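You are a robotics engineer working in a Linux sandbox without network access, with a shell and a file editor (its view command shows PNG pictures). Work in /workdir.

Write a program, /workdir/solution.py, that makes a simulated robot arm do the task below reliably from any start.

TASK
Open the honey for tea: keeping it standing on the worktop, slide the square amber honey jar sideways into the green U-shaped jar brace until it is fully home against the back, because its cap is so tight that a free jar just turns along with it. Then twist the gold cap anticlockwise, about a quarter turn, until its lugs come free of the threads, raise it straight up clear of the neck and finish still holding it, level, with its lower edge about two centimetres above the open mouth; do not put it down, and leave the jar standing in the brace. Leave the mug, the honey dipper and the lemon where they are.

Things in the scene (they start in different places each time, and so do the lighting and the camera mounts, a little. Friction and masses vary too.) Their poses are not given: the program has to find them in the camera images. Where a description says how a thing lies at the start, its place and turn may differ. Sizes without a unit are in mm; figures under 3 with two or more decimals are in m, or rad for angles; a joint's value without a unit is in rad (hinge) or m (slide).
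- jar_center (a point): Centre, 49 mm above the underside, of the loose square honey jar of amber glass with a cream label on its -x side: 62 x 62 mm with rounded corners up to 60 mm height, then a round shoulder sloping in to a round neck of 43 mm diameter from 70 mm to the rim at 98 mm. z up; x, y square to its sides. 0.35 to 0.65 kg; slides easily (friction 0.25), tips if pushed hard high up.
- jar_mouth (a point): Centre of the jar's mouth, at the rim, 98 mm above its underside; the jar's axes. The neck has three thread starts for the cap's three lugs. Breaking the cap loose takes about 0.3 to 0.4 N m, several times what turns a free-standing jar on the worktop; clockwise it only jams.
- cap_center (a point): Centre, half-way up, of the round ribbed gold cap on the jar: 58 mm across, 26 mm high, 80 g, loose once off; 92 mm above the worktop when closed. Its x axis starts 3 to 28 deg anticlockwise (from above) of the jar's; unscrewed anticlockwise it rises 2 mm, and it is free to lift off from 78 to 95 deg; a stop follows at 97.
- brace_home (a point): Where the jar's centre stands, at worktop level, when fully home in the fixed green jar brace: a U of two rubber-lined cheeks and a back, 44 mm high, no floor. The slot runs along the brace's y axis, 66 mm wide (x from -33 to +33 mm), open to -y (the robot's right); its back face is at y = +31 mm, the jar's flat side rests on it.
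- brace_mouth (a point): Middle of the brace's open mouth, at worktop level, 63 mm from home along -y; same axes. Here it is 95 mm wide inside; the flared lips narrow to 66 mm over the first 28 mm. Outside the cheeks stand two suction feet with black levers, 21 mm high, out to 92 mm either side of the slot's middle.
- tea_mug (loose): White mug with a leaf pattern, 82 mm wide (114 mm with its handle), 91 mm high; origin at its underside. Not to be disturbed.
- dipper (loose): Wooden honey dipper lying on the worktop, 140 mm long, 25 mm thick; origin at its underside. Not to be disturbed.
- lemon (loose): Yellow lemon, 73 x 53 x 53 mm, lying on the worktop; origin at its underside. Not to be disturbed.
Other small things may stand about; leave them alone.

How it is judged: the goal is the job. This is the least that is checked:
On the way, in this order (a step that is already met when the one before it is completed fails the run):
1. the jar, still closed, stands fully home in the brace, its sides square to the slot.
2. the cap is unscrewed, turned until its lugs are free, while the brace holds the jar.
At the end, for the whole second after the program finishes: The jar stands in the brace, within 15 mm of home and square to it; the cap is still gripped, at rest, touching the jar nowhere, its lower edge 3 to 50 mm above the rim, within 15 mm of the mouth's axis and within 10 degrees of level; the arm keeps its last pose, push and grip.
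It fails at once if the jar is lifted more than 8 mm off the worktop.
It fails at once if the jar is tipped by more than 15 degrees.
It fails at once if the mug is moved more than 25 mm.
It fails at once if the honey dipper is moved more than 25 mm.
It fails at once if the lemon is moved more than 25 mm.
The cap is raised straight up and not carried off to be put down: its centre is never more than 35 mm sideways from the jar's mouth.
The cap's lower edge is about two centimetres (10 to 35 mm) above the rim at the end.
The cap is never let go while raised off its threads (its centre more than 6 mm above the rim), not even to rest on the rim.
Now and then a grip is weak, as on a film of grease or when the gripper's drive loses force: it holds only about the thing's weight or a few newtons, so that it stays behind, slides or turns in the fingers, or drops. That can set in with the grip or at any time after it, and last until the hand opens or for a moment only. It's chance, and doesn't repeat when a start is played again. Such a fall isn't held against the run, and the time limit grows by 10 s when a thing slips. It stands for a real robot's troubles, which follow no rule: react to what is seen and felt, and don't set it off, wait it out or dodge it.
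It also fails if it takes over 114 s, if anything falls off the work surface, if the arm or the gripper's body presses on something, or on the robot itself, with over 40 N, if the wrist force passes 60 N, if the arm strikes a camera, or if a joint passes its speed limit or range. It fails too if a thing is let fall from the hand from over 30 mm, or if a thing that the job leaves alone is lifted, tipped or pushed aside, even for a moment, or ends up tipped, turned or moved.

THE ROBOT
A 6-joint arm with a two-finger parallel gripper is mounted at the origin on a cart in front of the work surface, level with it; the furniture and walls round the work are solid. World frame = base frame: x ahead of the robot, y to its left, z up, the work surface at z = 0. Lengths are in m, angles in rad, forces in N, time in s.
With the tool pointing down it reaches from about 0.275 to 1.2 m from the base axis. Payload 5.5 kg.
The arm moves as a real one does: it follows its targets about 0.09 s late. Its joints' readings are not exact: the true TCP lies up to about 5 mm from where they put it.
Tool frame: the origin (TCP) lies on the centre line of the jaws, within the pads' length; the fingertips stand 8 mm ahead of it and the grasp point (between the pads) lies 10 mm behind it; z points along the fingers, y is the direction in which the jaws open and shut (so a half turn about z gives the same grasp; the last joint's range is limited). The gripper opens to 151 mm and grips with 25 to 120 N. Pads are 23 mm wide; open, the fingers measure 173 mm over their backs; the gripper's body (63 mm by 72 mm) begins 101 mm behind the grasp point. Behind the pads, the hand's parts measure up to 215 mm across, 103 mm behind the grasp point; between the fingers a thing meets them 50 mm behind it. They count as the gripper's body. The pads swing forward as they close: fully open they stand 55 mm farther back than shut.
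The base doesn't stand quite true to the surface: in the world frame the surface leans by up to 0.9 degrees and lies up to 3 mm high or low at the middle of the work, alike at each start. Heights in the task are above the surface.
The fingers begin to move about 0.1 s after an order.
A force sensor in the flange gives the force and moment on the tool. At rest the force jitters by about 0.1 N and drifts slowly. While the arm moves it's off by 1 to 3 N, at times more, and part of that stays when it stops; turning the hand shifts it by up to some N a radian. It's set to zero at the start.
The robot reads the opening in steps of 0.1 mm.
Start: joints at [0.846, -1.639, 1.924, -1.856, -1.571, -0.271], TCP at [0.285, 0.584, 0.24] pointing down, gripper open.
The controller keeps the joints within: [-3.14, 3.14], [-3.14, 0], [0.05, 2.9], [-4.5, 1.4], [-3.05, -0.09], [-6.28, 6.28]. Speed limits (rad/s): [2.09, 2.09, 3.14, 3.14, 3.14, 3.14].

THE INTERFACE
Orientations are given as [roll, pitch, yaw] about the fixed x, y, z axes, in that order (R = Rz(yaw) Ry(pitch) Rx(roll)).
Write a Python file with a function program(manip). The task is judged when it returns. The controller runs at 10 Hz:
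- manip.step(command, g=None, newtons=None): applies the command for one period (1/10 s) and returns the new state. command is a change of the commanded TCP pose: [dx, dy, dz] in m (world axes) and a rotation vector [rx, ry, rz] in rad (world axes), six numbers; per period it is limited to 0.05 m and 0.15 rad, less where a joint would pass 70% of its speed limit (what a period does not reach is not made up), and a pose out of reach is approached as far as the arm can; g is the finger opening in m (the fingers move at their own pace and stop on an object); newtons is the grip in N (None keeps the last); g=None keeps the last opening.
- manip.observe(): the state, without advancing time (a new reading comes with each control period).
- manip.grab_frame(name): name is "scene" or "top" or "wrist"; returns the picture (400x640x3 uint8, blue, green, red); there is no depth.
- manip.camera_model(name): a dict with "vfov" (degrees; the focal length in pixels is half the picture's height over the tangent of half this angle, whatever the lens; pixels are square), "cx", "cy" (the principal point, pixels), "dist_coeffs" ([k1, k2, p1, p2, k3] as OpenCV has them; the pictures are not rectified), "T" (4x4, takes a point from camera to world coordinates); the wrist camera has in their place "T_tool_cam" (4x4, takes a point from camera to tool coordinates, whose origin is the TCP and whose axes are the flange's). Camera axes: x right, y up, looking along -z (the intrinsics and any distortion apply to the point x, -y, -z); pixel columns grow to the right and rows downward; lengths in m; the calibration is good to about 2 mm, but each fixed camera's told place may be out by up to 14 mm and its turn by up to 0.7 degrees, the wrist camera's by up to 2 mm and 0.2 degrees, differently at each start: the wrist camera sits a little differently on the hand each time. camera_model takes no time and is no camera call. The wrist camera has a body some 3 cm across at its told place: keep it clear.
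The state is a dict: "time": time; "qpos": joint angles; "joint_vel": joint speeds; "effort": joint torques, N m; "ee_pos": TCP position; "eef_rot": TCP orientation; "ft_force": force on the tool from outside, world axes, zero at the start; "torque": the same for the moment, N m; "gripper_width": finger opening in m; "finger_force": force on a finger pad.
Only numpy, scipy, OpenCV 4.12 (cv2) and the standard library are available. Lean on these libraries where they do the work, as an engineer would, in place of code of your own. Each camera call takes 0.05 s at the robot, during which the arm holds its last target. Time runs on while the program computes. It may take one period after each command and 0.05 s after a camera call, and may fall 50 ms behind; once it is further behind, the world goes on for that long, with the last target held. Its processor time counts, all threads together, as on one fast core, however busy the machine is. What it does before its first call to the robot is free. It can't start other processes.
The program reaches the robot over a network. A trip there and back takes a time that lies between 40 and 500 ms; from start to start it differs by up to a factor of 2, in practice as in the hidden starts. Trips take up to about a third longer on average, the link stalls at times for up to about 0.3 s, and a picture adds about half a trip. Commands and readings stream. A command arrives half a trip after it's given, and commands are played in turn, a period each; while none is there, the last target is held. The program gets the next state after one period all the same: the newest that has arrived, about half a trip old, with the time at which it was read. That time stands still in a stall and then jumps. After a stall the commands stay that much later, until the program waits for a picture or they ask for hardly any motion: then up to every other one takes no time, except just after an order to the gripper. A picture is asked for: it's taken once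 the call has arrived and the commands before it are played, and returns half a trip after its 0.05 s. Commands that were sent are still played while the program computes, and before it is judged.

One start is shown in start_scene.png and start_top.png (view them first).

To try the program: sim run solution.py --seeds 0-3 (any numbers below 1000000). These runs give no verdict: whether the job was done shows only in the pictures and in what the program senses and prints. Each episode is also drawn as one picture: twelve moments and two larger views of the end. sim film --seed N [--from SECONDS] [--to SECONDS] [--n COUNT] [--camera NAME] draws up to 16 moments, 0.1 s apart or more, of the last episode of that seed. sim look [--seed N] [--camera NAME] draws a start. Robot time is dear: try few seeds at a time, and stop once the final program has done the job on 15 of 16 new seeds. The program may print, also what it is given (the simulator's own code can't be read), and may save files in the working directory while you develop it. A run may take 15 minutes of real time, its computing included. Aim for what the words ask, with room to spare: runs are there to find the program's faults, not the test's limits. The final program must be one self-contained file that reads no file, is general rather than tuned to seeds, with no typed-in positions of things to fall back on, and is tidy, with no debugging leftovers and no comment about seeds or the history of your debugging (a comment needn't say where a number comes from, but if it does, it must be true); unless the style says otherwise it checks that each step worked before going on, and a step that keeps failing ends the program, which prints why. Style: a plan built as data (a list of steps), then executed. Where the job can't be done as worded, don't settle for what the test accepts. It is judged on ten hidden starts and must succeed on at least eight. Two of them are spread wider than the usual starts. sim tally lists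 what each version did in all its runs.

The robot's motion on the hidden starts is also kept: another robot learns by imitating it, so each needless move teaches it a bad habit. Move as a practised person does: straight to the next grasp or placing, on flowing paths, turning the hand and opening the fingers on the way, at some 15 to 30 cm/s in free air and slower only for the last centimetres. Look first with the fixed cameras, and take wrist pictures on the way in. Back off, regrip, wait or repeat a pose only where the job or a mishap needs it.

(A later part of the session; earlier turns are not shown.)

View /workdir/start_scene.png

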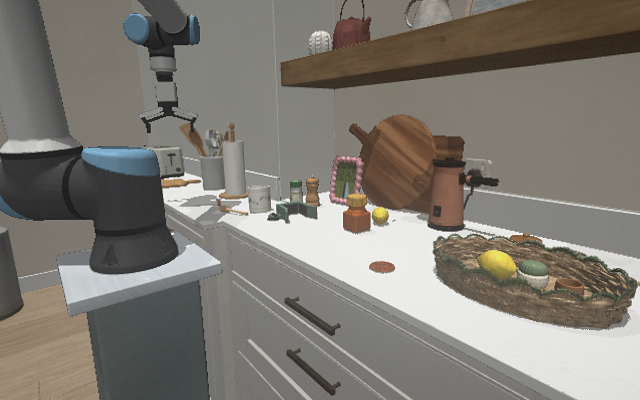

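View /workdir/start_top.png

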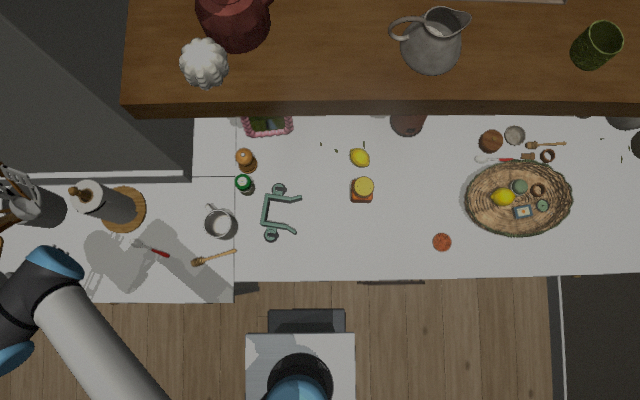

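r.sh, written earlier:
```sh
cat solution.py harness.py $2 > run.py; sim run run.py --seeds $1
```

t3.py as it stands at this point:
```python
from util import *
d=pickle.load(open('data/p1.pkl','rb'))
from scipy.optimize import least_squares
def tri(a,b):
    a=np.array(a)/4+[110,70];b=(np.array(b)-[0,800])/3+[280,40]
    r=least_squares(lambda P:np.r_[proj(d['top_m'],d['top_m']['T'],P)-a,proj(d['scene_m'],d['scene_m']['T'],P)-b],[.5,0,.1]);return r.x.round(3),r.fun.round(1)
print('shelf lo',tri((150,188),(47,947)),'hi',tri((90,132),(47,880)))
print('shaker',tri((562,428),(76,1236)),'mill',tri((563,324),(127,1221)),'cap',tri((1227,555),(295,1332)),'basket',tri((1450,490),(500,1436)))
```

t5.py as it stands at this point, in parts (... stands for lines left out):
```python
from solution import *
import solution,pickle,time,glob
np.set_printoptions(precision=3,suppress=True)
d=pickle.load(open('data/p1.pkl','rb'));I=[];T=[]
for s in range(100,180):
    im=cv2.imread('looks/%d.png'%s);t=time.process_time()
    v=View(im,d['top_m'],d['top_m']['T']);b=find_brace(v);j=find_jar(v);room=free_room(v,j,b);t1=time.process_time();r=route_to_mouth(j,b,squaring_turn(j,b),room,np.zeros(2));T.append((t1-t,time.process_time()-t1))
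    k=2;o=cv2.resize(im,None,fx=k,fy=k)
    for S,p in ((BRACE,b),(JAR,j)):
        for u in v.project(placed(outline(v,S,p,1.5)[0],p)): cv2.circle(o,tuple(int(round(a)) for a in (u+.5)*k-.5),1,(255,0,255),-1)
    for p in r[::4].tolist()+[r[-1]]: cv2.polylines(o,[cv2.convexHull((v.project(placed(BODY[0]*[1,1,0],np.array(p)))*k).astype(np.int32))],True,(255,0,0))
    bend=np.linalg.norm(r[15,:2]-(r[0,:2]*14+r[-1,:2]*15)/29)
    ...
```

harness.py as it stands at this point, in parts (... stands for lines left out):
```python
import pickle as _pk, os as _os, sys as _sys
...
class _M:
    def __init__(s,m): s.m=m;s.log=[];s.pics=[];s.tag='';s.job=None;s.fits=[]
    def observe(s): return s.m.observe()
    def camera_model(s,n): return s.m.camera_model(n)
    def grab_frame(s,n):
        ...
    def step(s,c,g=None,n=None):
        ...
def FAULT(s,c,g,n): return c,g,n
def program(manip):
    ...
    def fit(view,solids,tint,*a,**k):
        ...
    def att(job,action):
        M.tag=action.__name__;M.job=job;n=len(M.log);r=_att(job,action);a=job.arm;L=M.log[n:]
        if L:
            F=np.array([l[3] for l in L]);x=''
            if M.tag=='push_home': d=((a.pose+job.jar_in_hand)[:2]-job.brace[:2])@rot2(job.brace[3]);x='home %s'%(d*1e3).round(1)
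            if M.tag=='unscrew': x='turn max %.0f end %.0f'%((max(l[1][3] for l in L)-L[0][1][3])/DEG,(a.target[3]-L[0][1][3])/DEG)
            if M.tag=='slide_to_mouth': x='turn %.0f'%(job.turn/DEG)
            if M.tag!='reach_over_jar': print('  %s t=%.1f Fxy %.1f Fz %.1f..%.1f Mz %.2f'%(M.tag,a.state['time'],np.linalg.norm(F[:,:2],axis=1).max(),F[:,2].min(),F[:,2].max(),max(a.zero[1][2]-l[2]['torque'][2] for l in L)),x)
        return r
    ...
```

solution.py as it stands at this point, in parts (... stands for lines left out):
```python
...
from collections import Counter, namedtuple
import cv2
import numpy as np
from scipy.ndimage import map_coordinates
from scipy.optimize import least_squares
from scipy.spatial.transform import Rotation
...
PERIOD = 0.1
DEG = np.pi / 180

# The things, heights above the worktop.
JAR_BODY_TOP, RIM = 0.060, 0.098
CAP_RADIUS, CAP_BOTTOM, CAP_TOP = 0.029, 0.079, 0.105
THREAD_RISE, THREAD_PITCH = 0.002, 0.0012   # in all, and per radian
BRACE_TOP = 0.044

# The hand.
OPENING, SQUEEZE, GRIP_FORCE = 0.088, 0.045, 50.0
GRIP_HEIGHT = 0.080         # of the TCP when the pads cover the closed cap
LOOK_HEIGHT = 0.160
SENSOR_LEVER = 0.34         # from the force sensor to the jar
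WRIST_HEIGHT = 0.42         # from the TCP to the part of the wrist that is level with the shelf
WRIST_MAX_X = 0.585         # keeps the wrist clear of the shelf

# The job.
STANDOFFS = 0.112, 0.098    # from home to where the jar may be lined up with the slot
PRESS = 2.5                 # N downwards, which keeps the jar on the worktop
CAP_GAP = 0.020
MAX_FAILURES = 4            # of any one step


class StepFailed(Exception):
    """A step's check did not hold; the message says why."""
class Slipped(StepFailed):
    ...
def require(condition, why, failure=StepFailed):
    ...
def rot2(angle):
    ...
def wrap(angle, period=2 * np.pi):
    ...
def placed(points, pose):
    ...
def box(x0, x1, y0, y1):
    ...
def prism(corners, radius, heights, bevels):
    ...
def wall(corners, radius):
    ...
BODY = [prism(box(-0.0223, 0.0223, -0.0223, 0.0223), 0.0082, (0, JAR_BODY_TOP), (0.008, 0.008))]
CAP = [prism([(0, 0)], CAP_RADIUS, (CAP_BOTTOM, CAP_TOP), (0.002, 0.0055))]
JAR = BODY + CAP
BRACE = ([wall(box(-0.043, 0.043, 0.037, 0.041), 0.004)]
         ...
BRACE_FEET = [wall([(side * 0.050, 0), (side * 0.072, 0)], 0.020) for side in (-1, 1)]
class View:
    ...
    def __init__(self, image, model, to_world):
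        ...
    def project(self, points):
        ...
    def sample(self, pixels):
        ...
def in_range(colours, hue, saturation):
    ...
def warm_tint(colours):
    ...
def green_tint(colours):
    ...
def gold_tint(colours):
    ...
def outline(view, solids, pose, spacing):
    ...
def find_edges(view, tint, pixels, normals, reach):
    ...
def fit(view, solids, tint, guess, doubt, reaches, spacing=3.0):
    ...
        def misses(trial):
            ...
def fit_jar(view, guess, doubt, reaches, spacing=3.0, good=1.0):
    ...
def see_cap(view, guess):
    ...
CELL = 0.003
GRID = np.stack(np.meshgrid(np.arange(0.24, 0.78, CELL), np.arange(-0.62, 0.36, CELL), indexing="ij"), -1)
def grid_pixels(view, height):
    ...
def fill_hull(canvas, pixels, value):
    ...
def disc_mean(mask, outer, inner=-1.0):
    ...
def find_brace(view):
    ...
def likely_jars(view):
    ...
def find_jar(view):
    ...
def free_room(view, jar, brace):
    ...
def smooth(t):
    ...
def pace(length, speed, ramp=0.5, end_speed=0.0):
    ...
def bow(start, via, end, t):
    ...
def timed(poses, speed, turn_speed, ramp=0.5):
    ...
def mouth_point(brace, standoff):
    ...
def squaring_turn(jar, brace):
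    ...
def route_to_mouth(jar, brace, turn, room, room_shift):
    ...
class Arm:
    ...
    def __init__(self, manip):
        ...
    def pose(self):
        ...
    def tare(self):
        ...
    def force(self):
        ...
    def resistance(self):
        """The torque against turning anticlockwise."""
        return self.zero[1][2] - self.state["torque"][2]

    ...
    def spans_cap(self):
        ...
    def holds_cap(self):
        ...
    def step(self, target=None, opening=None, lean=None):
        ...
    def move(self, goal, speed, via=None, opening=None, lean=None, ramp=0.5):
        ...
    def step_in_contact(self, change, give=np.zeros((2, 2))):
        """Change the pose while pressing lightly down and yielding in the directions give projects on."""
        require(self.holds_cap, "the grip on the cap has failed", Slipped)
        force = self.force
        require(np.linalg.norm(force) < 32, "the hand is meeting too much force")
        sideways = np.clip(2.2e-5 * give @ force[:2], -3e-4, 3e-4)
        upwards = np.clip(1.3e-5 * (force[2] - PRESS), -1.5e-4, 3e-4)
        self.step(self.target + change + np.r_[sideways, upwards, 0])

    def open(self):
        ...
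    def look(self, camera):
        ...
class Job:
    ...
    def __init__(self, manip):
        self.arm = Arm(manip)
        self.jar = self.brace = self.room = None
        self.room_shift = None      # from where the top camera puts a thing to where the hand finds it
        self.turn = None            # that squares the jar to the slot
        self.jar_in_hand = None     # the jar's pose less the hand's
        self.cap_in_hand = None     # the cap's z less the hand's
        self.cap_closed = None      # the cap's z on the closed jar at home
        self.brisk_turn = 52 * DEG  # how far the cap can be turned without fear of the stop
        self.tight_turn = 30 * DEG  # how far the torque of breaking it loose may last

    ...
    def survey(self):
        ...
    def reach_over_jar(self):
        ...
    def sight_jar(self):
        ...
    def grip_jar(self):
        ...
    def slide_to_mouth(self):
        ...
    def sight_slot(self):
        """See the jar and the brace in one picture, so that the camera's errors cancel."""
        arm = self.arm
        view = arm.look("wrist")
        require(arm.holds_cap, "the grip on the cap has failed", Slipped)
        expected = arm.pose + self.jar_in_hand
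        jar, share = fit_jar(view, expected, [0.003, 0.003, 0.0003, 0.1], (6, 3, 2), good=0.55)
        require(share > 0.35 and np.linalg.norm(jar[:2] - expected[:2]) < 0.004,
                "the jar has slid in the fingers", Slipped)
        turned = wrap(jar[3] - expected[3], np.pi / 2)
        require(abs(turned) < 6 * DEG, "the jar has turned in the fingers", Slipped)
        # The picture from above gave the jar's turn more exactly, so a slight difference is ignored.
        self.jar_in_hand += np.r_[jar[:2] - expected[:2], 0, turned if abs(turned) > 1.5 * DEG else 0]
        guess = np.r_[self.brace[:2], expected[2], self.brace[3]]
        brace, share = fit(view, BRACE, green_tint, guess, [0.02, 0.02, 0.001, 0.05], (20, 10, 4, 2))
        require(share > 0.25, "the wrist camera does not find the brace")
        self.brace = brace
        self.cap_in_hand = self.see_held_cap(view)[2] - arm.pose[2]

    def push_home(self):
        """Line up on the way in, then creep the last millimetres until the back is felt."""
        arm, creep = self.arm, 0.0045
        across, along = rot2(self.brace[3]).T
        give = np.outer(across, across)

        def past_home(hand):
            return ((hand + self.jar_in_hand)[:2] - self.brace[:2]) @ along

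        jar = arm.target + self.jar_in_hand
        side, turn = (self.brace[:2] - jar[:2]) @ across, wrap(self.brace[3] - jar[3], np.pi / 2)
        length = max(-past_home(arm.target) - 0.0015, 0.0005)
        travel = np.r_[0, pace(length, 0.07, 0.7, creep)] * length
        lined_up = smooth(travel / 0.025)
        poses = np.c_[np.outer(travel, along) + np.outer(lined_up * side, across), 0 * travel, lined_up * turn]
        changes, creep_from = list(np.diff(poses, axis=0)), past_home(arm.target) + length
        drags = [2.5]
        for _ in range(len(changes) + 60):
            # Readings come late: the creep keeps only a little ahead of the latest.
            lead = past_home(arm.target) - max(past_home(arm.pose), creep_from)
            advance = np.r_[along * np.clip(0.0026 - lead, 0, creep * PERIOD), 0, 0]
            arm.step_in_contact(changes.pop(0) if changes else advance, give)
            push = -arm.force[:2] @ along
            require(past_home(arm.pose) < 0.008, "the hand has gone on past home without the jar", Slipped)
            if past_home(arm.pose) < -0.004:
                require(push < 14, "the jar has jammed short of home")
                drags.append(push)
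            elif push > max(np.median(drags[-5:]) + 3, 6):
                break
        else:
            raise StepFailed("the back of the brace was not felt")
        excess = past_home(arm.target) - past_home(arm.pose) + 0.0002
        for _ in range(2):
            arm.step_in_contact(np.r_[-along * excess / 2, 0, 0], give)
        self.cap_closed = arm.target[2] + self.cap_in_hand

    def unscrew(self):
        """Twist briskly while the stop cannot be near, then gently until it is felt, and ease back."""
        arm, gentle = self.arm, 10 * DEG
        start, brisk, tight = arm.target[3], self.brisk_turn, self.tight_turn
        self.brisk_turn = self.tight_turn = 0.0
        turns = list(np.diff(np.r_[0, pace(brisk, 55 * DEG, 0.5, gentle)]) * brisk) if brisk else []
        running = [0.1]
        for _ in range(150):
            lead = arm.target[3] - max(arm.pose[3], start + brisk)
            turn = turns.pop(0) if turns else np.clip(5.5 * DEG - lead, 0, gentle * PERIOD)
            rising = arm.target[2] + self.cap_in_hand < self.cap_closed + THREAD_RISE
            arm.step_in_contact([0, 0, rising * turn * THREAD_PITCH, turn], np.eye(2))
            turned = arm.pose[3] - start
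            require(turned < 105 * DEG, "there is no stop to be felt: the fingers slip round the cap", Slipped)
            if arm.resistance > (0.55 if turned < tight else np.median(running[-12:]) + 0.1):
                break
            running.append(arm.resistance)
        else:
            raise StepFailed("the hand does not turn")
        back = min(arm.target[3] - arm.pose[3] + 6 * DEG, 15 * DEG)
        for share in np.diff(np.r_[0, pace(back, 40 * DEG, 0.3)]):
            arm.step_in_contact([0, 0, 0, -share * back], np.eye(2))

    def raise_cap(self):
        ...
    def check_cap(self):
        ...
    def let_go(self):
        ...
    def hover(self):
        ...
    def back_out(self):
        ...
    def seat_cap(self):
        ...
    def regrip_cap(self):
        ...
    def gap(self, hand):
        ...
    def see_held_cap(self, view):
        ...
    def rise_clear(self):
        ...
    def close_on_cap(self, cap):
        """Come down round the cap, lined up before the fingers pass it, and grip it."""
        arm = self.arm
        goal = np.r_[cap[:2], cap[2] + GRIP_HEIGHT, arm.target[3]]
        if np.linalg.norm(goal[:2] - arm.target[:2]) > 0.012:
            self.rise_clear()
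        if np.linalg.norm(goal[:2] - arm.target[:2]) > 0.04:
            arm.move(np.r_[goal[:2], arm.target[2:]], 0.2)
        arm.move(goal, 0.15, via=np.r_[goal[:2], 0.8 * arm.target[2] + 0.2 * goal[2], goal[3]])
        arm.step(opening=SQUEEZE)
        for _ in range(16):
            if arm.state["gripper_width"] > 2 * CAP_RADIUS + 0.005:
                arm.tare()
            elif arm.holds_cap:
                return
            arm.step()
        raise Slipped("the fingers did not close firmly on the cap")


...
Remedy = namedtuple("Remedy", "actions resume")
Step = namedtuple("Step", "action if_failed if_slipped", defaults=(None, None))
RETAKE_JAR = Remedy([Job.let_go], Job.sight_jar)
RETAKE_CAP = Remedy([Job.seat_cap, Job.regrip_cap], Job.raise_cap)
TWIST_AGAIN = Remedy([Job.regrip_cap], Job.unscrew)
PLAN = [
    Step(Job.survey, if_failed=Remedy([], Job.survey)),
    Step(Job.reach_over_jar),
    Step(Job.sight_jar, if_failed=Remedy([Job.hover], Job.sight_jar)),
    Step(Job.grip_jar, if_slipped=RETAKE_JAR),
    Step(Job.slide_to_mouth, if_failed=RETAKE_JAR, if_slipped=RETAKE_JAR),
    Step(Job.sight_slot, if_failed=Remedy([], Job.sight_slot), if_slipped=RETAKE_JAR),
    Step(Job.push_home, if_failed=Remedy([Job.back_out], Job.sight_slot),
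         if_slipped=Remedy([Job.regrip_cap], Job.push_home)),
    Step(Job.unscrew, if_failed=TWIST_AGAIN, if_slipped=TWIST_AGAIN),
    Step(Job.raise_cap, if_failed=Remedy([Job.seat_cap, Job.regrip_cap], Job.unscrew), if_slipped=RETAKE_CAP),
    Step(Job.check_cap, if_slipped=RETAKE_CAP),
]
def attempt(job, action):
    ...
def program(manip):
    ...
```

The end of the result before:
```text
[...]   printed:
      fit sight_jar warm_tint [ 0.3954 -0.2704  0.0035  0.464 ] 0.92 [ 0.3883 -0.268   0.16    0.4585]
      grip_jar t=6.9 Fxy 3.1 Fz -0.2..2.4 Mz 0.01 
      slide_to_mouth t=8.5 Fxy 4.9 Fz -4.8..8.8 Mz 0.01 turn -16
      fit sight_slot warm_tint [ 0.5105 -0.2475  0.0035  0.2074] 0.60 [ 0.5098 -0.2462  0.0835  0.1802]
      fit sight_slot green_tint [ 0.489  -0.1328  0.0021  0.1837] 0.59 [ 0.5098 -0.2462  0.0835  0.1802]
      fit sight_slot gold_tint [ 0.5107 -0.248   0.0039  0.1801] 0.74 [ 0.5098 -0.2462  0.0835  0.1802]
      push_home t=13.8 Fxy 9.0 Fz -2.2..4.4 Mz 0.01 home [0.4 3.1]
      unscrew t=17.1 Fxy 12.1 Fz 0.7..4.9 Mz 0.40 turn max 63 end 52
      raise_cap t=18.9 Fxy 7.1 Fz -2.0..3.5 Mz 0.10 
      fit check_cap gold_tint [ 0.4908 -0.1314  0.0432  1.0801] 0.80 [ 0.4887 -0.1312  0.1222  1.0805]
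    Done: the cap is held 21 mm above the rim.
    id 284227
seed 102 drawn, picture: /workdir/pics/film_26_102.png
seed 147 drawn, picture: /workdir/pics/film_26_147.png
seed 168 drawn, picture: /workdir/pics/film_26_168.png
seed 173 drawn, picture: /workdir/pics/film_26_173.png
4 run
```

```bash
cd /workdir; python3 -c "
import pickle,numpy as np
np.set_printoptions(precision=2,suppress=True,linewidth=200)
for k in ('302685','289763'):
  p,l,f=pickle.load(open('data/r%s.pkl'%k,'rb'))
  for t,c,s,F in l:
    if 6.7<s['time']<8.1: print(t,'%.2f'%s['time'],s['ee_pos']*1e3,F,'%.1f %.1f'%(s['gripper_width']*1e3,s['finger_force']))
for k in ('284227','289763'):
  p,l,f=pickle.load(open('data/r%s.pkl'%k,'rb'))
  for t,c,s,F in l[-45:]:
    print(t,'%.2f'%s['time'],'%.1f %.1f'%(np.degrees(c[3]),np.degrees(s['eef_rot'][2])),s['ee_pos']*1e3,F,'%.2f'%s['torque'][2])
"
```

View /workdir/pics/p.png

```text
grip_jar 6.78 [ 585.64 -420.66   82.56] [-0.  0.  0.] 88.0 0.0
grip_jar 6.83 [ 585.69 -420.71   82.48] [-0.  0.  0.] 88.0 0.0
grip_jar 6.97 [ 585.76 -420.76   82.52] [-0.  0.  0.] 67.1 0.0
grip_jar 7.05 [ 585.93 -420.91   82.82] [-0.  0.  0.] 56.6 51.6
slide_to_mouth 7.16 [ 586.07 -421.08   82.98] [-1.33  1.81  7.8 ] 56.6 52.0
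slide_to_mouth 7.28 [ 585.98 -421.03   82.88] [ 0.69 -0.16  4.4 ] 56.9 41.1
slide_to_mouth 7.35 [ 585.84 -420.89   82.64] [ 0.54 -0.85 -0.13] 57.8 6.5
let_go 7.42 [ 585.83 -420.89   82.65] [ 0.44 -0.91  0.7 ] 57.9 5.5
let_go 7.52 [ 585.81 -420.83   82.63] [ 0.37 -0.82  0.9 ] 57.9 5.3
let_go 7.67 [ 584.86 -419.12   82.73] [ 0.49 -1.31  0.34] 57.9 4.5
let_go 7.76 [ 583.14 -415.96   82.73] [ 0.98 -2.06 -0.31] 57.9 4.5
let_go 7.86 [ 581.96 -413.61   82.67] [ 0.42 -1.25 -0.07] 61.7 0.0
let_go 7.97 [ 581.77 -413.29   82.6 ] [-0.18  0.19 -0.31] 78.8 0.0
grip_jar 6.77 [ 497.37 -224.71   86.1 ] [-0.  0.  0.] 88.0 0.0
grip_jar 6.87 [ 497.42 -224.72   86.06] [-0.  0.  0.] 76.3 0.0
grip_jar 6.99 [ 497.43 -224.69   86.1 ] [-0.  0.  0.] 57.0 40.0
slide_to_mouth 7.09 [ 497.7  -224.93   86.53] [-3.62  3.3  12.88] 56.6 51.9
slide_to_mouth 7.16 [ 497.7  -224.92   86.51] [-2.7   2.84  8.89] 56.6 51.9
slide_to_mouth 7.26 [ 497.6  -224.89   86.32] [-2.67  2.8   8.74] 57.2 28.9
slide_to_mouth 7.33 [ 497.51 -224.82   86.16] [ 0.73 -0.5  -0.9 ] 57.8 7.6
let_go 7.43 [ 497.51 -224.82   86.17] [ 0.44 -0.56  0.61] 57.8 6.9
let_go 7.54 [ 497.51 -224.81   86.18] [ 0.36 -0.47  0.47] 57.8 6.9
let_go 7.64 [ 497.45 -224.54   86.28] [ 0.58 -0.93 -0.08] 57.8 6.3
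let_go 7.79 [ 496.61 -220.5    86.47] [ 0.84 -1.91 -0.06] 57.8 6.2
let_go 7.88 [ 495.59 -215.5    86.52] [ 0.41 -2.13 -0.91] 57.8 6.2
let_go 7.98 [ 494.16 -208.63   86.45] [ 0.51 -2.6  -0.71] 57.8 6.2
let_go 8.08 [ 493.76 -206.98   86.38] [ 0.18 -0.63  0.33] 69.5 0.0
unscrew 14.53 32.6 11.0 [ 488.26 -129.58   83.51] [ 0.56 -2.57  2.61] -0.07
unscrew 14.61 37.6 12.2 [ 488.24 -129.72   83.47] [ 0.78 -1.01  1.85] -0.08
unscrew 14.67 42.5 13.7 [ 488.25 -129.82   83.5 ] [ 0.31 -0.68  2.17] -0.07
unscrew 14.82 47.5 20.0 [ 488.34 -130.11   83.63] [-0.    0.53  2.76] -0.06
unscrew 14.96 52.4 26.5 [ 488.4  -130.33   83.81] [0.13 1.27 3.75] -0.04
unscrew 15.06 56.5 31.4 [ 488.46 -130.45   83.94] [0.24 1.04 4.16] -0.04
unscrew 15.14 59.4 35.6 [ 488.49 -130.49   84.05] [0.26 0.93 4.22] -0.04
unscrew 15.24 61.2 40.5 [ 488.51 -130.52   84.16] [0.31 0.78 4.03] -0.04
unscrew 15.34 62.2 45.5 [ 488.52 -130.52   84.27] [0.3  0.76 4.88] -0.04
unscrew 15.43 63.2 50.0 [ 488.48 -130.47   84.34] [0.29 0.66 4.1 ] -0.04
unscrew 15.53 64.2 54.4 [ 488.47 -130.43   84.42] [0.21 0.61 3.87] -0.03
unscrew 15.60 65.2 56.8 [ 488.44 -130.41   84.47] [0.12 0.43 3.69] -0.03
unscrew 15.70 66.2 59.6 [ 488.4  -130.36   84.5 ] [0.09 0.52 2.37] -0.01
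unscrew 15.84 67.2 61.7 [ 488.37 -130.32   84.54] [0.01 0.55 3.03] -0.01
unscrew 15.93 67.7 62.6 [ 488.37 -130.31   84.57] [0.02 0.47 2.68] -0.03
unscrew 16.02 68.1 63.6 [ 488.37 -130.33   84.6 ] [0.02 0.43 2.24] -0.04
unscrew 16.11 69.1 64.5 [ 488.38 -130.42   84.67] [ 0.08 -0.57  2.34] -0.07
unscrew 16.21 70.0 65.5 [ 488.42 -130.57   84.76] [ 0.27 -2.06  1.26] -0.11
unscrew 16.34 71.0 66.8 [ 488.47 -130.69   84.86] [ 0.23 -3.66  1.19] -0.13
unscrew 16.45 72.0 67.5 [ 488.51 -130.76   84.94] [ 0.26 -4.8   0.88] -0.13
unscrew 16.53 73.0 67.9 [ 488.54 -130.77   84.98] [ 0.4  -5.27  1.54] -0.15
unscrew 16.62 72.7 68.5 [ 488.63 -130.78   85.03] [ 0.72 -5.47  1.17] -0.20
unscrew 16.75 70.8 69.7 [ 488.84 -130.9    85.16] [ 1.94 -5.53  0.91] -0.29
unscrew 16.85 67.4 70.6 [ 489.   -131.01   85.26] [ 4.21 -5.46  0.83] -0.37
unscrew 16.95 64.1 71.6 [ 489.14 -131.13   85.34] [ 5.99 -5.35  0.69] -0.40
unscrew 17.05 62.2 72.6 [ 489.11 -131.32   85.38] [ 6.57 -5.74  1.25] -0.42
unscrew 17.15 61.9 72.6 [ 489.08 -131.42   85.34] [ 4.75 -6.3   2.16] -0.34
raise_cap 17.24 61.9 71.4 [ 489.05 -131.43   85.28] [ 4.4  -5.56  2.89] -0.12
raise_cap 17.33 61.9 69.0 [ 488.84 -131.36   85.06] [ 3.08 -4.33  3.51] -0.06
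raise_cap 17.43 61.9 65.7 [ 488.76 -131.29   84.84] [ 1.13 -3.08  2.15] -0.03
raise_cap 17.55 61.9 62.9 [ 488.79 -131.32   84.69] [ 0.71 -1.87  1.36] 0.01
raise_cap 17.65 61.9 62.1 [ 488.87 -131.42   84.7 ] [-0.01 -1.66  1.81] -0.00
raise_cap 17.69 61.9 62.0 [ 488.87 -131.39   84.77] [-0.17 -1.05  1.23] -0.01
raise_cap 17.79 61.9 61.9 [ 488.78 -131.35   85.19] [-0.08 -1.12  0.32] -0.01
raise_cap 17.87 61.9 61.9 [ 488.75 -131.33   85.58] [ 0.13 -1.37 -1.13] -0.02
raise_cap 17.97 61.9 61.9 [ 488.74 -131.32   86.17] [ 0.11 -1.38 -0.63] -0.01
raise_cap 18.14 61.9 61.9 [ 488.73 -131.31   87.2 ] [ 0.13 -1.36 -1.18] -0.02
raise_cap 18.23 61.9 61.9 [ 488.74 -131.31   87.78] [ 0.12 -1.24 -1.13] -0.02
raise_cap 18.32 61.9 61.9 [ 488.73 -131.29   88.3 ] [ 0.12 -1.12 -1.28] -0.01
raise_cap 18.43 61.9 61.9 [ 488.75 -131.29   88.77] [ 0.12 -0.94 -1.35] -0.02
raise_cap 18.50 61.9 61.9 [ 488.75 -131.29   88.93] [ 0.15 -0.78 -1.41] -0.03
raise_cap 18.60 61.9 61.9 [ 488.74 -131.27   88.94] [ 0.17 -0.71 -1.36] -0.02
raise_cap 18.71 61.9 61.9 [ 488.74 -131.26   89.12] [ 0.21 -0.74 -1.41] -0.03
raise_cap 18.81 61.9 61.9 [ 488.63 -131.17   90.49] [ 0.25 -0.7  -1.55] -0.03
raise_cap 18.91 61.9 61.9 [ 488.54 -131.12   94.48] [-0.02 -0.08 -1.98] -0.02
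unscrew 17.71 16.9 -5.4 [468.49  45.04  87.03] [ 2.09 -3.03  0.57] -0.08
unscrew 17.85 21.9 -4.5 [468.42  44.75  86.96] [ 1.65 -0.42  0.49] -0.13
unscrew 17.98 26.9 -1.4 [468.48  44.5   87.02] [0.53 0.21 1.4 ] -0.11
unscrew 18.08 31.8 2.4 [468.49  44.3   87.07] [0.49 0.38 1.62] -0.10
unscrew 18.16 36.7 5.6 [468.54  44.15  87.14] [-0.33  0.5   1.68] -0.10
unscrew 18.26 40.8 9.7 [468.63  43.99  87.24] [-0.27  0.56  2.  ] -0.10
unscrew 18.31 43.7 12.1 [468.65  43.95  87.29] [-0.23  0.36  2.74] -0.09
unscrew 18.41 45.5 17.0 [468.76  43.86  87.42] [-0.18  0.29  2.56] -0.08
unscrew 18.55 46.5 24.0 [468.85  43.82  87.58] [-0.04  0.18  2.73] -0.08
unscrew 18.65 47.5 29.0 [468.9  43.8  87.7] [0.09 0.06 3.95] -0.06
unscrew 18.77 48.5 34.7 [468.92  43.82  87.82] [ 0.16 -0.    3.94] -0.04
unscrew 18.86 49.5 38.7 [468.88  43.85  87.87] [0.23 0.08 2.84] -0.05
unscrew 18.96 50.5 42.2 [468.85  43.86  87.92] [0.22 0.06 3.04] -0.03
unscrew 19.08 51.5 45.0 [468.83  43.88  87.95] [0.21 0.09 2.62] -0.03
unscrew 19.18 52.0 46.3 [468.8   43.89  87.97] [0.2  0.09 2.52] -0.03
unscrew 19.29 52.0 47.4 [468.79  43.88  87.99] [0.16 0.08 2.96] -0.03
unscrew 19.39 52.9 48.4 [468.78  43.9   88.02] [0.14 0.05 2.53] -0.05
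unscrew 19.46 53.9 49.1 [468.85  43.9   88.07] [ 0.66 -0.01  2.28] -0.08
unscrew 19.56 54.6 50.1 [468.96  43.87  88.15] [ 1.88 -0.06  1.55] -0.08
unscrew 19.67 55.6 51.1 [468.98  43.83  88.18] [ 2.65 -0.26  0.93] -0.13
unscrew 19.77 56.6 51.8 [469.04  43.75  88.24] [ 3.02 -1.09  0.43] -0.20
unscrew 19.88 56.3 52.6 [469.07  43.63  88.28] [ 3.41 -2.29  0.09] -0.28
unscrew 19.98 54.4 53.5 [469.13  43.55  88.35] [ 3.41 -3.89  0.29] -0.30
unscrew 20.07 51.2 54.2 [469.21  43.47  88.41] [ 3.81 -4.83  0.18] -0.32
unscrew 20.16 47.9 54.9 [469.31  43.41  88.45] [ 3.95 -5.4   0.45] -0.34
unscrew 20.16 46.1 54.9 [469.31  43.41  88.45] [ 4.17 -6.04  0.68] -0.34
unscrew 20.25 45.8 55.8 [469.33  43.36  88.45] [ 4.17 -6.04  0.68] -0.39
raise_cap 20.48 45.8 55.2 [469.37  43.26  88.35] [ 2.69 -6.87  1.47] -0.16
raise_cap 20.53 45.8 53.9 [469.29  43.37  88.24] [ 0.87 -5.    2.77] -0.09
raise_cap 20.63 45.8 50.8 [469.22  43.44  88.06] [-0.54 -3.17  2.49] -0.01
raise_cap 20.78 45.8 48.1 [469.29  43.4   88.02] [ 0.57 -1.83  1.86] -0.01
raise_cap 20.88 45.8 47.0 [469.34  43.37  88.02] [ 0.34 -1.39  1.32] -0.02
raise_cap 20.98 45.8 46.1 [469.4   43.32  87.99] [ 0.09 -0.84  1.79] -0.03
raise_cap 21.07 45.8 45.9 [469.4   43.28  88.18] [-0.09 -0.09  2.36] -0.04
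raise_cap 21.16 45.8 45.8 [469.3   43.28  88.53] [ 0.13 -0.01  0.73] -0.03
raise_cap 21.26 45.8 45.8 [469.21  43.28  89.04] [ 0.16 -0.38 -0.93] -0.04
raise_cap 21.37 45.8 45.8 [469.2   43.3   89.68] [ 0.28 -0.5  -1.28] -0.03
raise_cap 21.47 45.8 45.8 [469.21  43.28  90.3 ] [ 0.22 -0.38 -1.5 ] -0.02
raise_cap 21.59 45.8 45.8 [469.24  43.26  91.07] [ 0.22 -0.39 -1.31] -0.03
raise_cap 21.63 45.8 45.8 [469.21  43.29  91.28] [ 0.26 -0.41 -1.26] -0.03
raise_cap 21.77 45.8 45.8 [469.28  43.29  92.02] [ 0.25 -0.36 -1.15] -0.03
raise_cap 21.88 45.8 45.8 [469.25  43.26  92.25] [ 0.36 -0.48 -0.78] -0.02
raise_cap 21.98 45.8 45.8 [469.23  43.27  92.49] [ 0.41 -0.5  -1.17] -0.03
raise_cap 22.06 45.8 45.8 [469.15  43.29  93.62] [ 0.59 -0.6  -1.47] -0.02
raise_cap 22.16 45.8 45.8 [469.12  43.29  97.46] [ 0.72 -0.79 -2.28] -0.02
```

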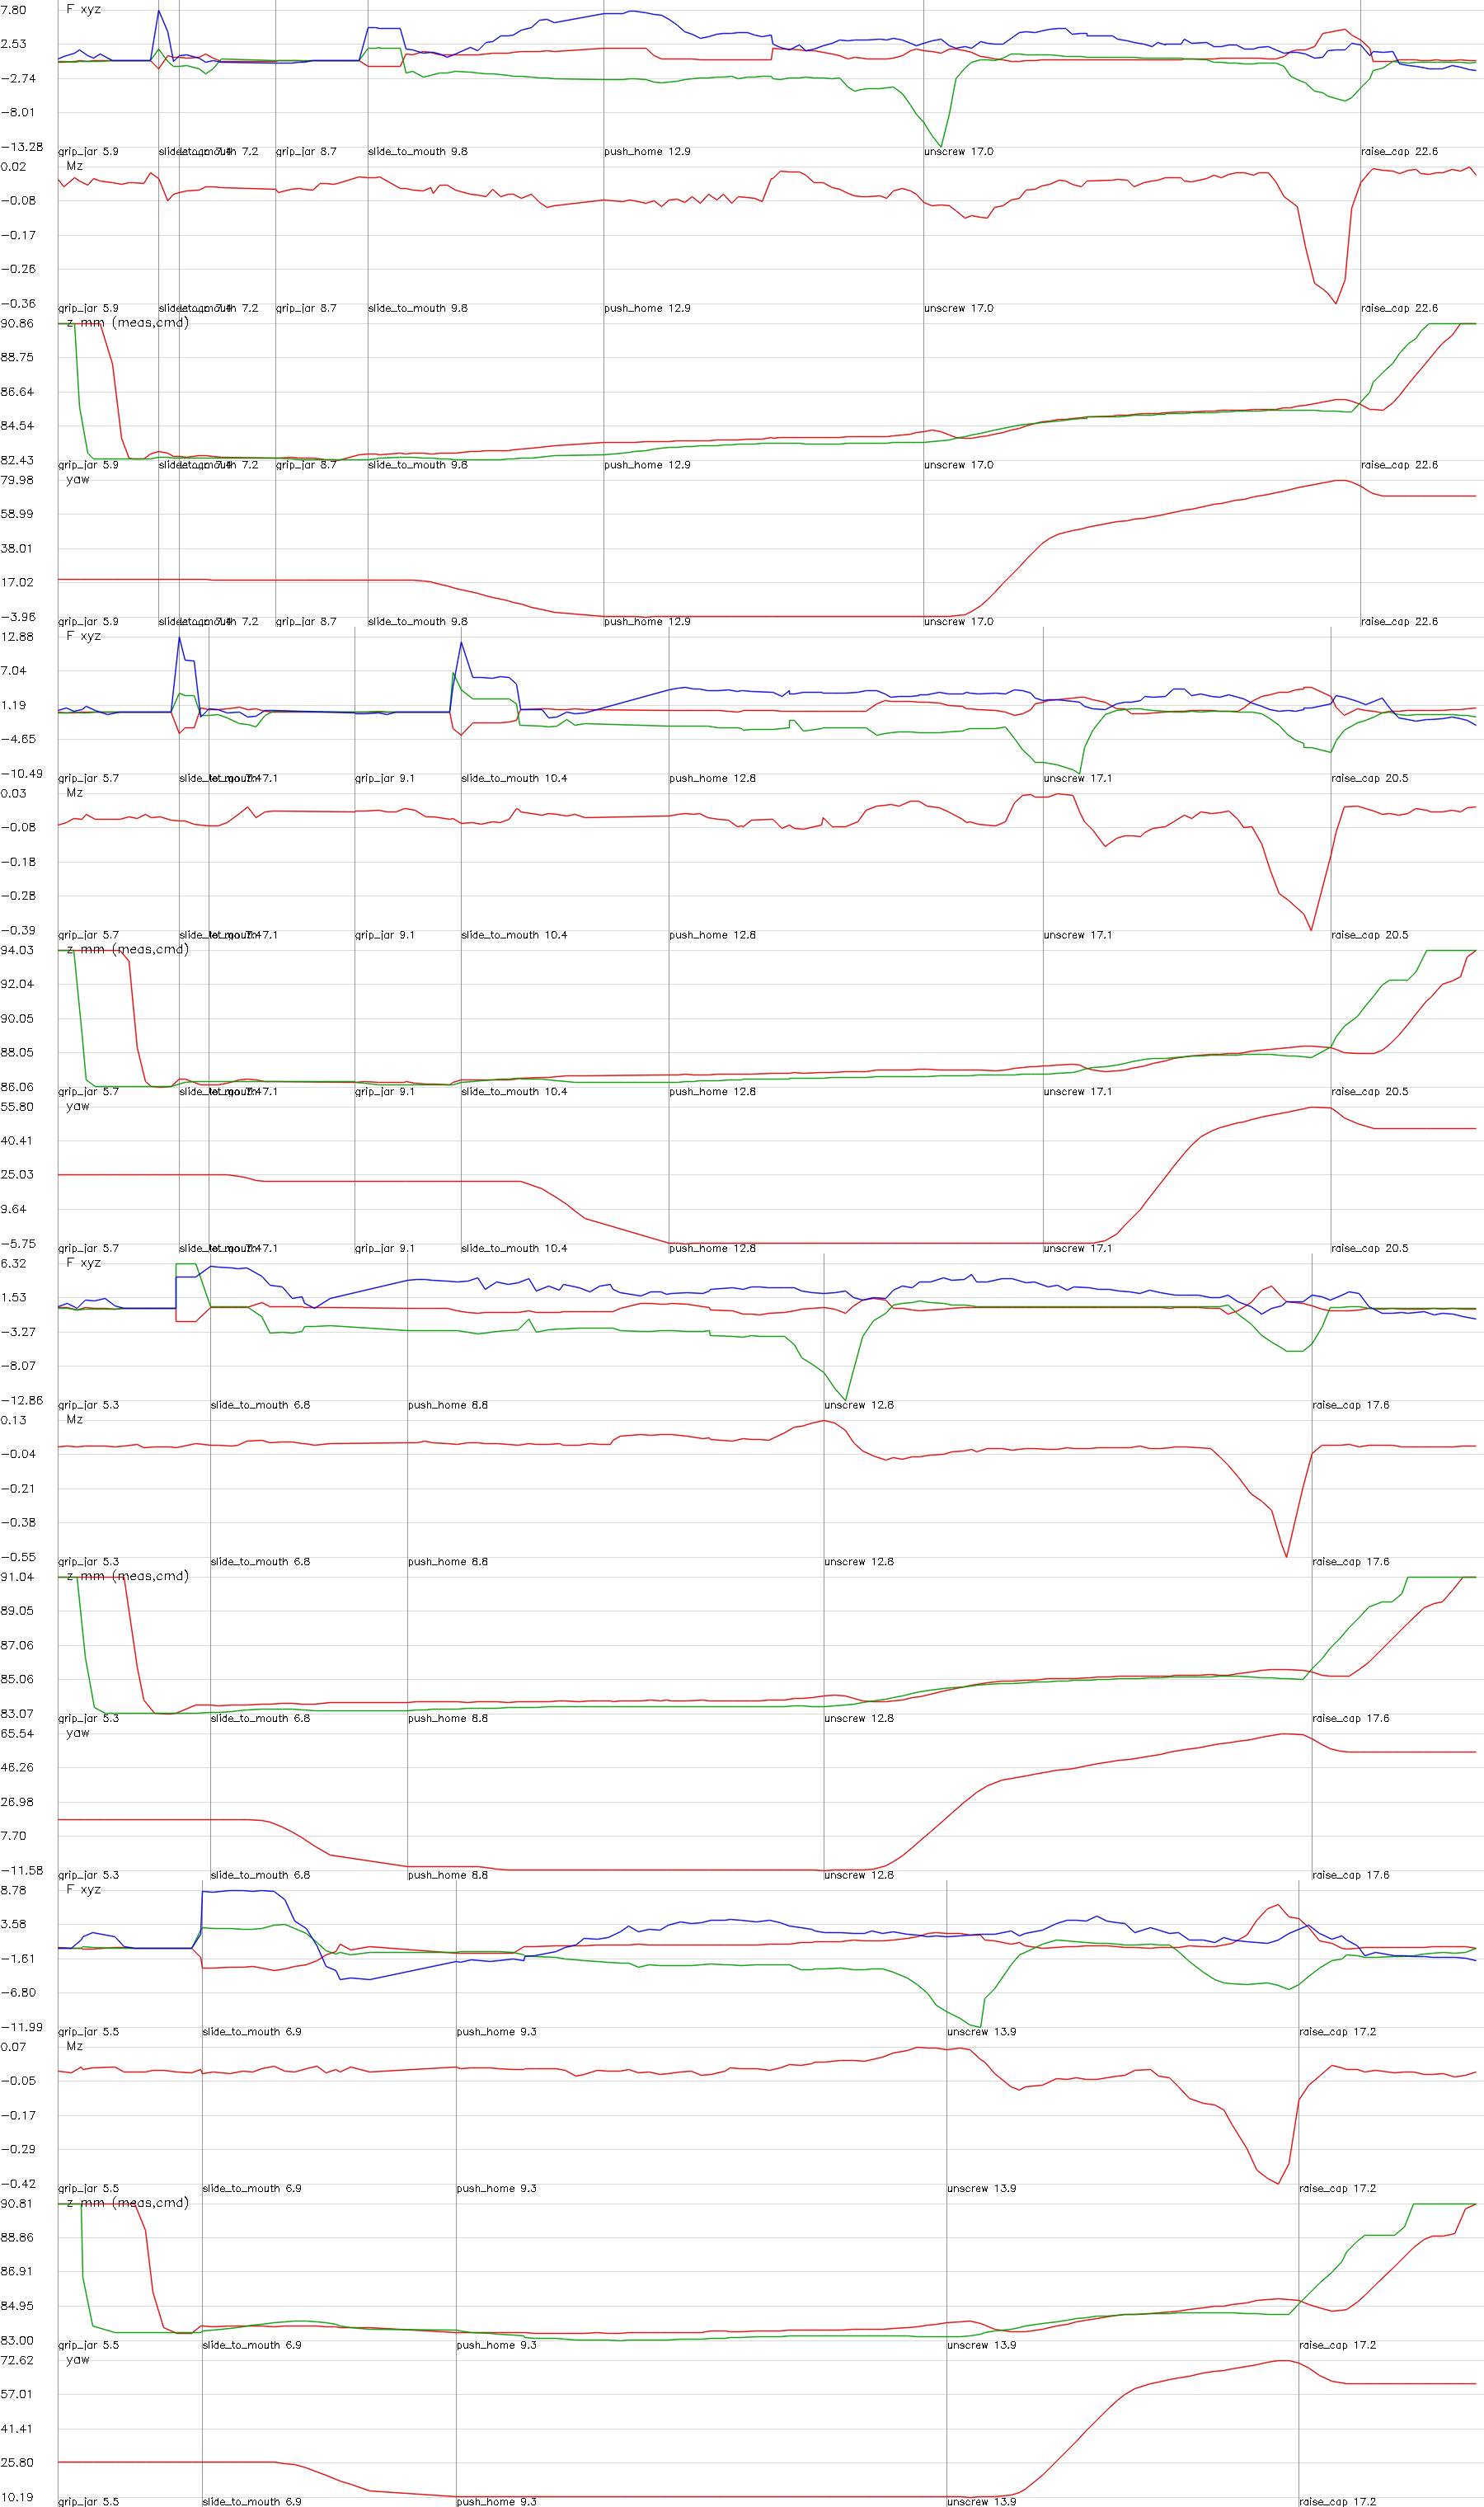

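```bash
cd /workdir; cat > cw.py <<'E'
_grip=Job.grip_jar
def grip_jar(self):
    arm=self.arm;arm.move(np.r_[self.jar[:2],self.jar[2]+GRIP_HEIGHT,arm.target[3]],.15);arm.look('wrist');_grip(self);arm.look('wrist')
def _uns(self):
    arm=self.arm
    for i in range(8): arm.step_in_contact([0,0,0,0],np.eye(2))
    s=arm.target[3];o=[]
    def go(d): arm.step_in_contact([0,0,d*DEG*THREAD_PITCH,d*DEG],np.eye(2));o.append('%.0f:%.2f'%((arm.pose[3]-s)/DEG,arm.resistance))
    for i in range(60):
        go(-1)
        if arm.resistance<-.6:break
    print(*o);o.clear();arm.look('wrist')
    for i in range(130):
        go(1)
        if arm.pose[3]>s+30*DEG and arm.resistance>.2:break
    print(*o)
PLAN[3]=PLAN[3]._replace(action=grip_jar);PLAN[7]=PLAN[7]._replace(action=_uns);del PLAN[8:]
E
python3 - <<'E'
import pickle,numpy as np,glob
A=[];B=[];F=glob.glob('/workdir/data/r*.pkl')
for k,f in enumerate(F):
    p,l,_=pickle.load(open(f,'rb'));L=[x for x in l if x[0] in('slide_to_mouth','push_home') and x[2]['finger_force']>45 and x[3][2]>-2 and np.linalg.norm(x[3][:2])<4.5]
    for t,c,s,Fo in L[8:]: A.append([*s['ee_pos'][:2],Fo[2]*1e-3,*np.eye(len(F))[k]]);B.append(s['ee_pos'][2])
x=np.linalg.lstsq(np.array(A),np.array(B),rcond=None)[0];print(x[:3],np.std(np.array(A)@x-B))
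E
sh r.sh 168 cw.py; python3 -c "
import pickle,cv2,numpy as np
p,l,f=pickle.load(open('data/r284227.pkl','rb'))
I=[cv2.resize(d['im'][110:300,200:360],None,fx=4,fy=4,interpolation=cv2.INTER_CUBIC) for d in p if d['tag'] in('grip_jar','_uns')]
cv2.imwrite('pics/o.png',np.hstack(I))"
```

View /workdir/pics/o.png

```text
[-0.00424181  0.0016868  -0.0287633 ] 4.547299238448367e-05
seed 168: ran (36.47 s, 0.07 s of it while the program computed)
  peaks (forces smoothed over 0.04 s; joint_speed as a share of its limit): {'wrist_N': 18.71, 'joint_speed': 0.43}
  printed:
      fit sight_jar warm_tint [ 0.3954 -0.2705  0.0034  0.4635] 0.91 [ 0.3883 -0.268   0.16    0.4584]
      grip_jar t=8.6 Fxy 0.2 Fz -0.7..1.7 Mz 0.01 
      slide_to_mouth t=10.2 Fxy 6.4 Fz -5.5..5.9 Mz 0.01 turn -16
      fit sight_slot warm_tint [ 0.5105 -0.2478  0.0033  0.203 ] 0.59 [ 0.5099 -0.2465  0.0833  0.1808]
      fit sight_slot green_tint [ 0.489  -0.1328  0.0021  0.1836] 0.59 [ 0.5099 -0.2465  0.0833  0.1808]
      fit sight_slot gold_tint [ 0.5108 -0.2483  0.0036  0.1807] 0.75 [ 0.5099 -0.2465  0.0833  0.1808]
      push_home t=15.2 Fxy 12.8 Fz -2.2..3.9 Mz 0.01 home [1.9 1.7]
    0:0.00 0:-0.00 0:0.00 0:0.00 -0:-0.02 -0:-0.04 -1:-0.04 -3:-0.06 -4:-0.05 -5:-0.06 -6:-0.07 -7:-0.08 -8:-0.08 -9:-0.07 -10:-0.07 -11:-0.08 -11:-0.08 -12:-0.08 -13:-0.07 -14:-0.07 -16:-0.08 -17:-0.08 -18:-0.09 -18:-0.09 -19:-0.08 -20:-0.09 -21:-0.10 -22:-0.09 -23:-0.09 -24:-0.10 -25:-0.11 -26:-0.12 -27:-0.12 -28:-0.11 -29:-0.12 -30:-0.14 -31:-0.12 -32:-0.11 -33:-0.10 -34:-0.12 -35:-0.11 -37:-0.11 -37:-0.11 -38:-0.11 -39:-0.14 -41:-0.13 -42:-0.14 -42:-0.18 -43:-0.24 -44:-0.25 -45:-0.28 -46:-0.28 -47:-0.27 -48:-0.29 -49:-0.41 -51:-0.88
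    -56:-0.95 -56:-0.95 -56:-0.94 -56:-0.94 -56:-0.54 -55:-0.48 -55:-0.37 -54:-0.31 -52:-0.14 -51:-0.11 -51:-0.02 -50:0.06 -49:0.09 -47:0.08 -47:0.06 -46:0.04 -44:0.03 -43:0.02 -43:0.03 -42:0.06 -41:0.06 -39:0.05 -38:0.05 -37:0.05 -37:0.05 -36:0.09 -34:0.10 -34:0.10 -33:0.11 -31:0.10 -30:0.11 -29:0.11 -28:0.10 -27:0.11 -26:0.12 -25:0.12 -24:0.11 -24:0.10 -23:0.10 -21:0.09 -20:0.10 -19:0.10 -18:0.09 -17:0.08 -16:0.10 -15:0.10 -14:0.08 -14:0.08 -12:0.08 -11:0.07 -10:0.08 -9:0.08 -8:0.10 -7:0.09 -6:0.09 -6:0.09 -5:0.09 -3:0.07 -2:0.06 -1:0.06 -0:0.07 1:0.06 2:0.05 3:0.06 4:0.05 5:0.05 5:0.05 6:0.05 7:0.04 8:0.05 9:0.05 11:0.06 11:0.07 12:0.07 14:0.08 14:0.09 15:0.07 17:0.07 18:0.07 18:0.08 19:0.07 20:0.06 22:0.04 23:0.04 24:0.05 25:0.06 26:0.04 27:0.04 27:0.03 28:0.03 29:0.03 30:0.03 31:0.02 32:0.03 33:0.03 34:0.03 35:0.05 36:0.05 37:0.05 38:0.05 39:0.04 40:0.05 41:0.05 41:0.05 42:0.05 44:0.05 45:0.06 46:0.04 47:0.04 48:0.03 49:0.04 50:0.04 51:0.03 51:0.04 52:0.03 54:0.04 55:0.04 57:0.04 57:0.03 58:0.04 59:0.09 60:0.13 61:0.18 62:0.26
      _uns t=34.7 Fxy 13.9 Fz -6.0..13.0 Mz 0.26 
    id 284227
seed 168 drawn, picture: /workdir/pics/film_27_168.png
1 run
```

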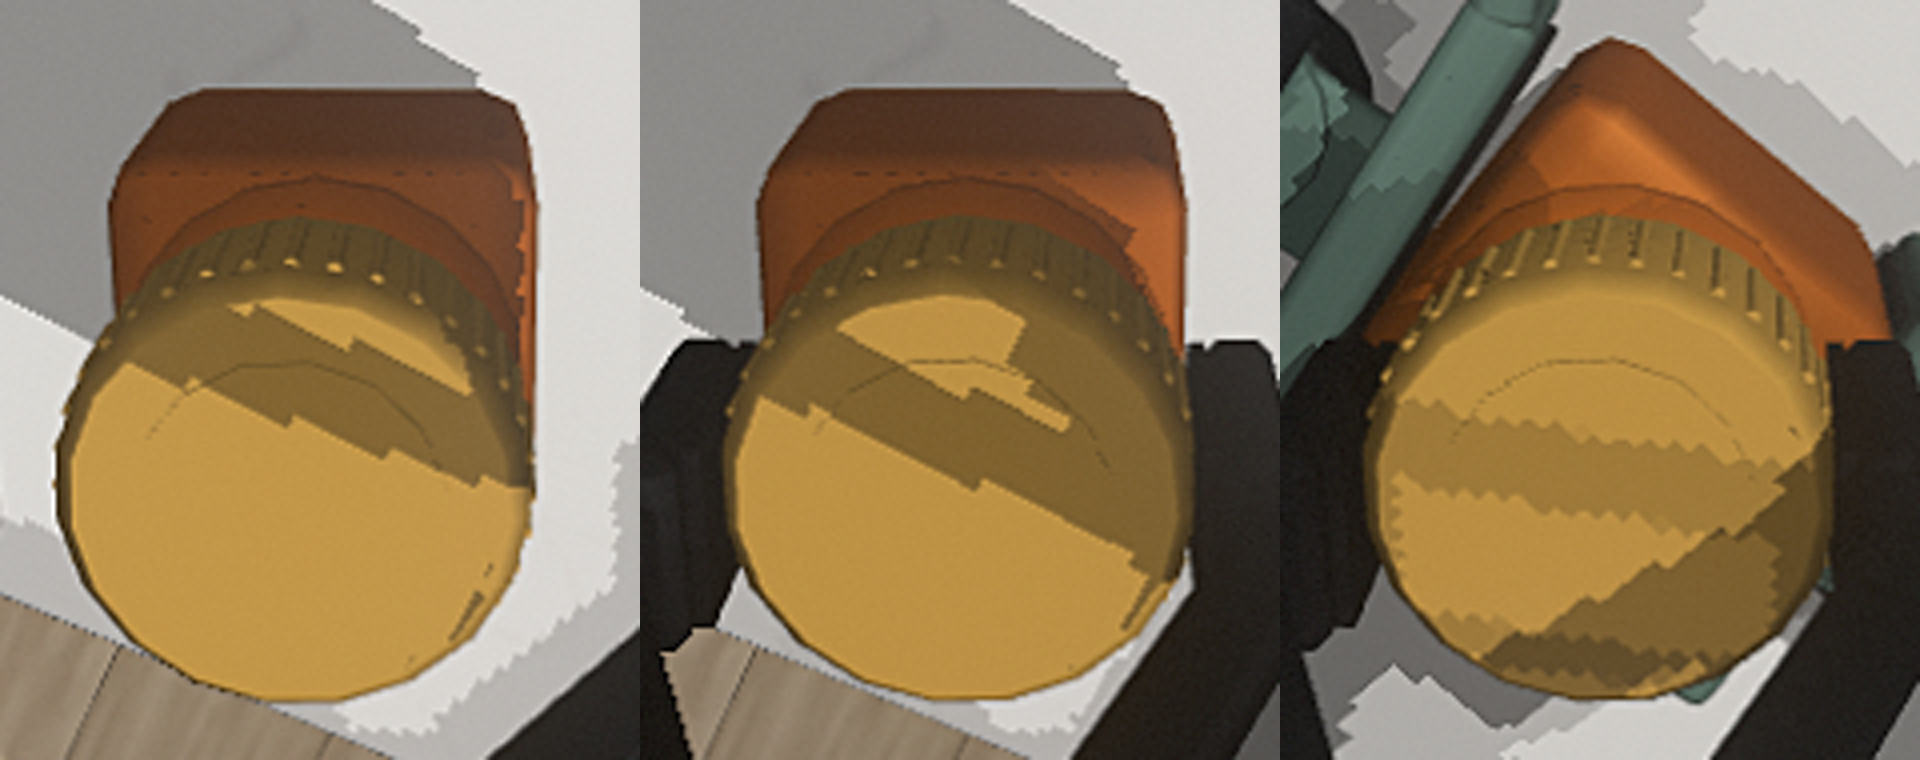

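```bash
cd /workdir; python3 - <<'E'
s=open('solution.py').read()
def rep(a,b):
    global s
    assert s.count(a)==1,a
    s=s.replace(a,b)
rep("PRESS = 2.5                 # N downwards, which keeps the jar on the worktop","PRESS = 1.0                 # N downwards: the jar stays on the worktop, yet turns with little torque")
rep("BRACE_TOP = 0.044\n","BRACE_TOP = 0.044\nWORKTOP_SLOPE = np.array([-0.004, 0.002])   # along x and y, measured by sliding the jar\n")
rep("LOOK_HEIGHT = 0.160\n","LOOK_HEIGHT = 0.160\nPAD_ADVANCE = 0.0005        # how far the pads push the cap down as they squeeze it\n")
rep("        upwards = np.clip(1.3e-5 * (force[2] - PRESS), -1.5e-4, 3e-4)","        upwards = np.clip(1.3e-5 * (force[2] - PRESS), -1.5e-4, 3e-4) + WORKTOP_SLOPE @ change[:2]")
rep('''        """The torque against turning anticlockwise."""
        return self.zero[1][2] - self.state["torque"][2]''','''        """The torque about the hand's axis, against turning anticlockwise."""
        down = Rotation.from_euler("xyz", self.state["eef_rot"]).apply([0, 0, 1])
        return (self.state["torque"] - self.zero[1]) @ down''')
rep('''            elif arm.holds_cap:
                return
''','''            elif arm.holds_cap:
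                arm.step(arm.target + [0, 0, PAD_ADVANCE, 0])
                return
''')
i=s.index("        expected = arm.pose + self.jar_in_hand\n");j=s.index("    def push_home")
s=s[:i]+'''        expected = arm.pose + self.jar_in_hand
        guess = np.r_[self.brace[:2], expected[2], self.brace[3]]
        brace, share = fit(view, BRACE, green_tint, guess, [0.02, 0.02, 0.001, 0.05], (20, 10, 4, 2))
        if share > 0.25:
            self.brace, self.slot_seen = brace, True
        require(self.slot_seen, "the wrist camera does not find the brace")
        jar, share = fit_jar(view, expected, [0.003, 0.003, 0.0003, 0.1], (6, 3, 2), good=0.5)
        require(share > 0.35 and np.linalg.norm(jar[:2] - expected[:2]) < 0.004,
                "the jar has slid in the fingers", Slipped)
        turned = wrap(jar[3] - expected[3], np.pi / 2)
        require(abs(turned) < 9 * DEG, "the jar has not turned with the hand", Slipped)
        # The picture from above gave the jar's turn more exactly, so a slight difference is ignored.
        self.jar_in_hand += np.r_[jar[:2] - expected[:2], 0, turned if abs(turned) > 2.5 * DEG else 0]
        self.cap_in_hand = self.see_held_cap(view)[2] - arm.pose[2]

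'''+s[j:]
rep("        self.turn = None  ","        self.slot_seen = False      # by the wrist camera\n        self.turn = None  ")
rep("- 0.0015, 0.0005)","- 0.0005, 0.0005)")
rep("turned < 105 * DEG","turned < 110 * DEG")
open('solution.py','w').write(s)
E
sed -i "s/max(a.zero\[1\]\[2\]-l\[2\]\['torque'\]\[2\] for l in L)/max(a.zero[1][2]-l[2]['torque'][2] for l in L)/" harness.py
cat > t9.py <<'E'
from solution import *
import pickle
d=pickle.load(open('data/p1.pkl','rb'));R=[]
for s in range(100,180):
    v=View(cv2.imread('looks/%d.png'%s),d['top_m'],d['top_m']['T']);b=find_brace(v);j=find_jar(v)
    L=np.linalg.norm(j[:2]-mouth_point(b,.112));t=squaring_turn(j,b);R.append((round(-t/L,1),s,round(L,3),round(t/DEG),round(j[0],3),round((b[3]-t)/DEG)))
R=np.array(R);np.set_printoptions(suppress=True);print(R[np.argsort(-R[:,0])[:8]]);print(R[np.argsort(-R[:,4])[:8]]);print(np.sort(R[:,3]))
E
OMP_NUM_THREADS=1 python3 t9.py
```

```text
[[ 15.6   149.      0.056 -50.      0.484  56.   ]
 [ 14.3   113.      0.09  -74.      0.478  74.   ]
 [ 13.2   131.      0.087 -66.      0.501  49.   ]
 [ 11.7   121.      0.108 -72.      0.478  74.   ]
 [ 10.5   176.      0.104 -62.      0.554  74.   ]
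 [  9.7   158.      0.073 -41.      0.501  40.   ]
 [  9.6   170.      0.144 -80.      0.441  94.   ]
 [  9.4   107.      0.119 -64.      0.417  72.   ]]
[[  1.1   147.      0.305 -19.      0.566  20.   ]
 [  7.7   143.      0.173 -76.      0.564  80.   ]
 [  4.1   120.      0.13  -30.      0.555  35.   ]
 [  7.3   167.      0.103 -43.      0.554  27.   ]
 [ 10.5   176.      0.104 -62.      0.554  74.   ]
 [  1.1   166.      0.287 -19.      0.552   6.   ]
 [  4.5   104.      0.111 -29.      0.547  13.   ]
 [  0.3   126.      0.379  -6.      0.545  23.   ]]
[-80. -76. -74. -72. -72. -72. -71. -69. -69. -67. -66. -65. -65. -64.
 -63. -62. -62. -59. -53. -52. -51. -50. -49. -49. -48. -48. -47. -45.
 -43. -43. -41. -41. -38. -38. -37. -35. -35. -34. -30. -29. -29. -29.
 -27. -27. -26. -26. -23. -23. -19. -19. -19. -17. -16. -15. -13. -11.
 -11. -10.  -8.  -7.  -7.  -7.  -6.  -6.  -4.  -4.  -4.  -2.  -1.   1.
   1.   2.   2.   4.   4.   5.   6.   6.   7.   8.]
```

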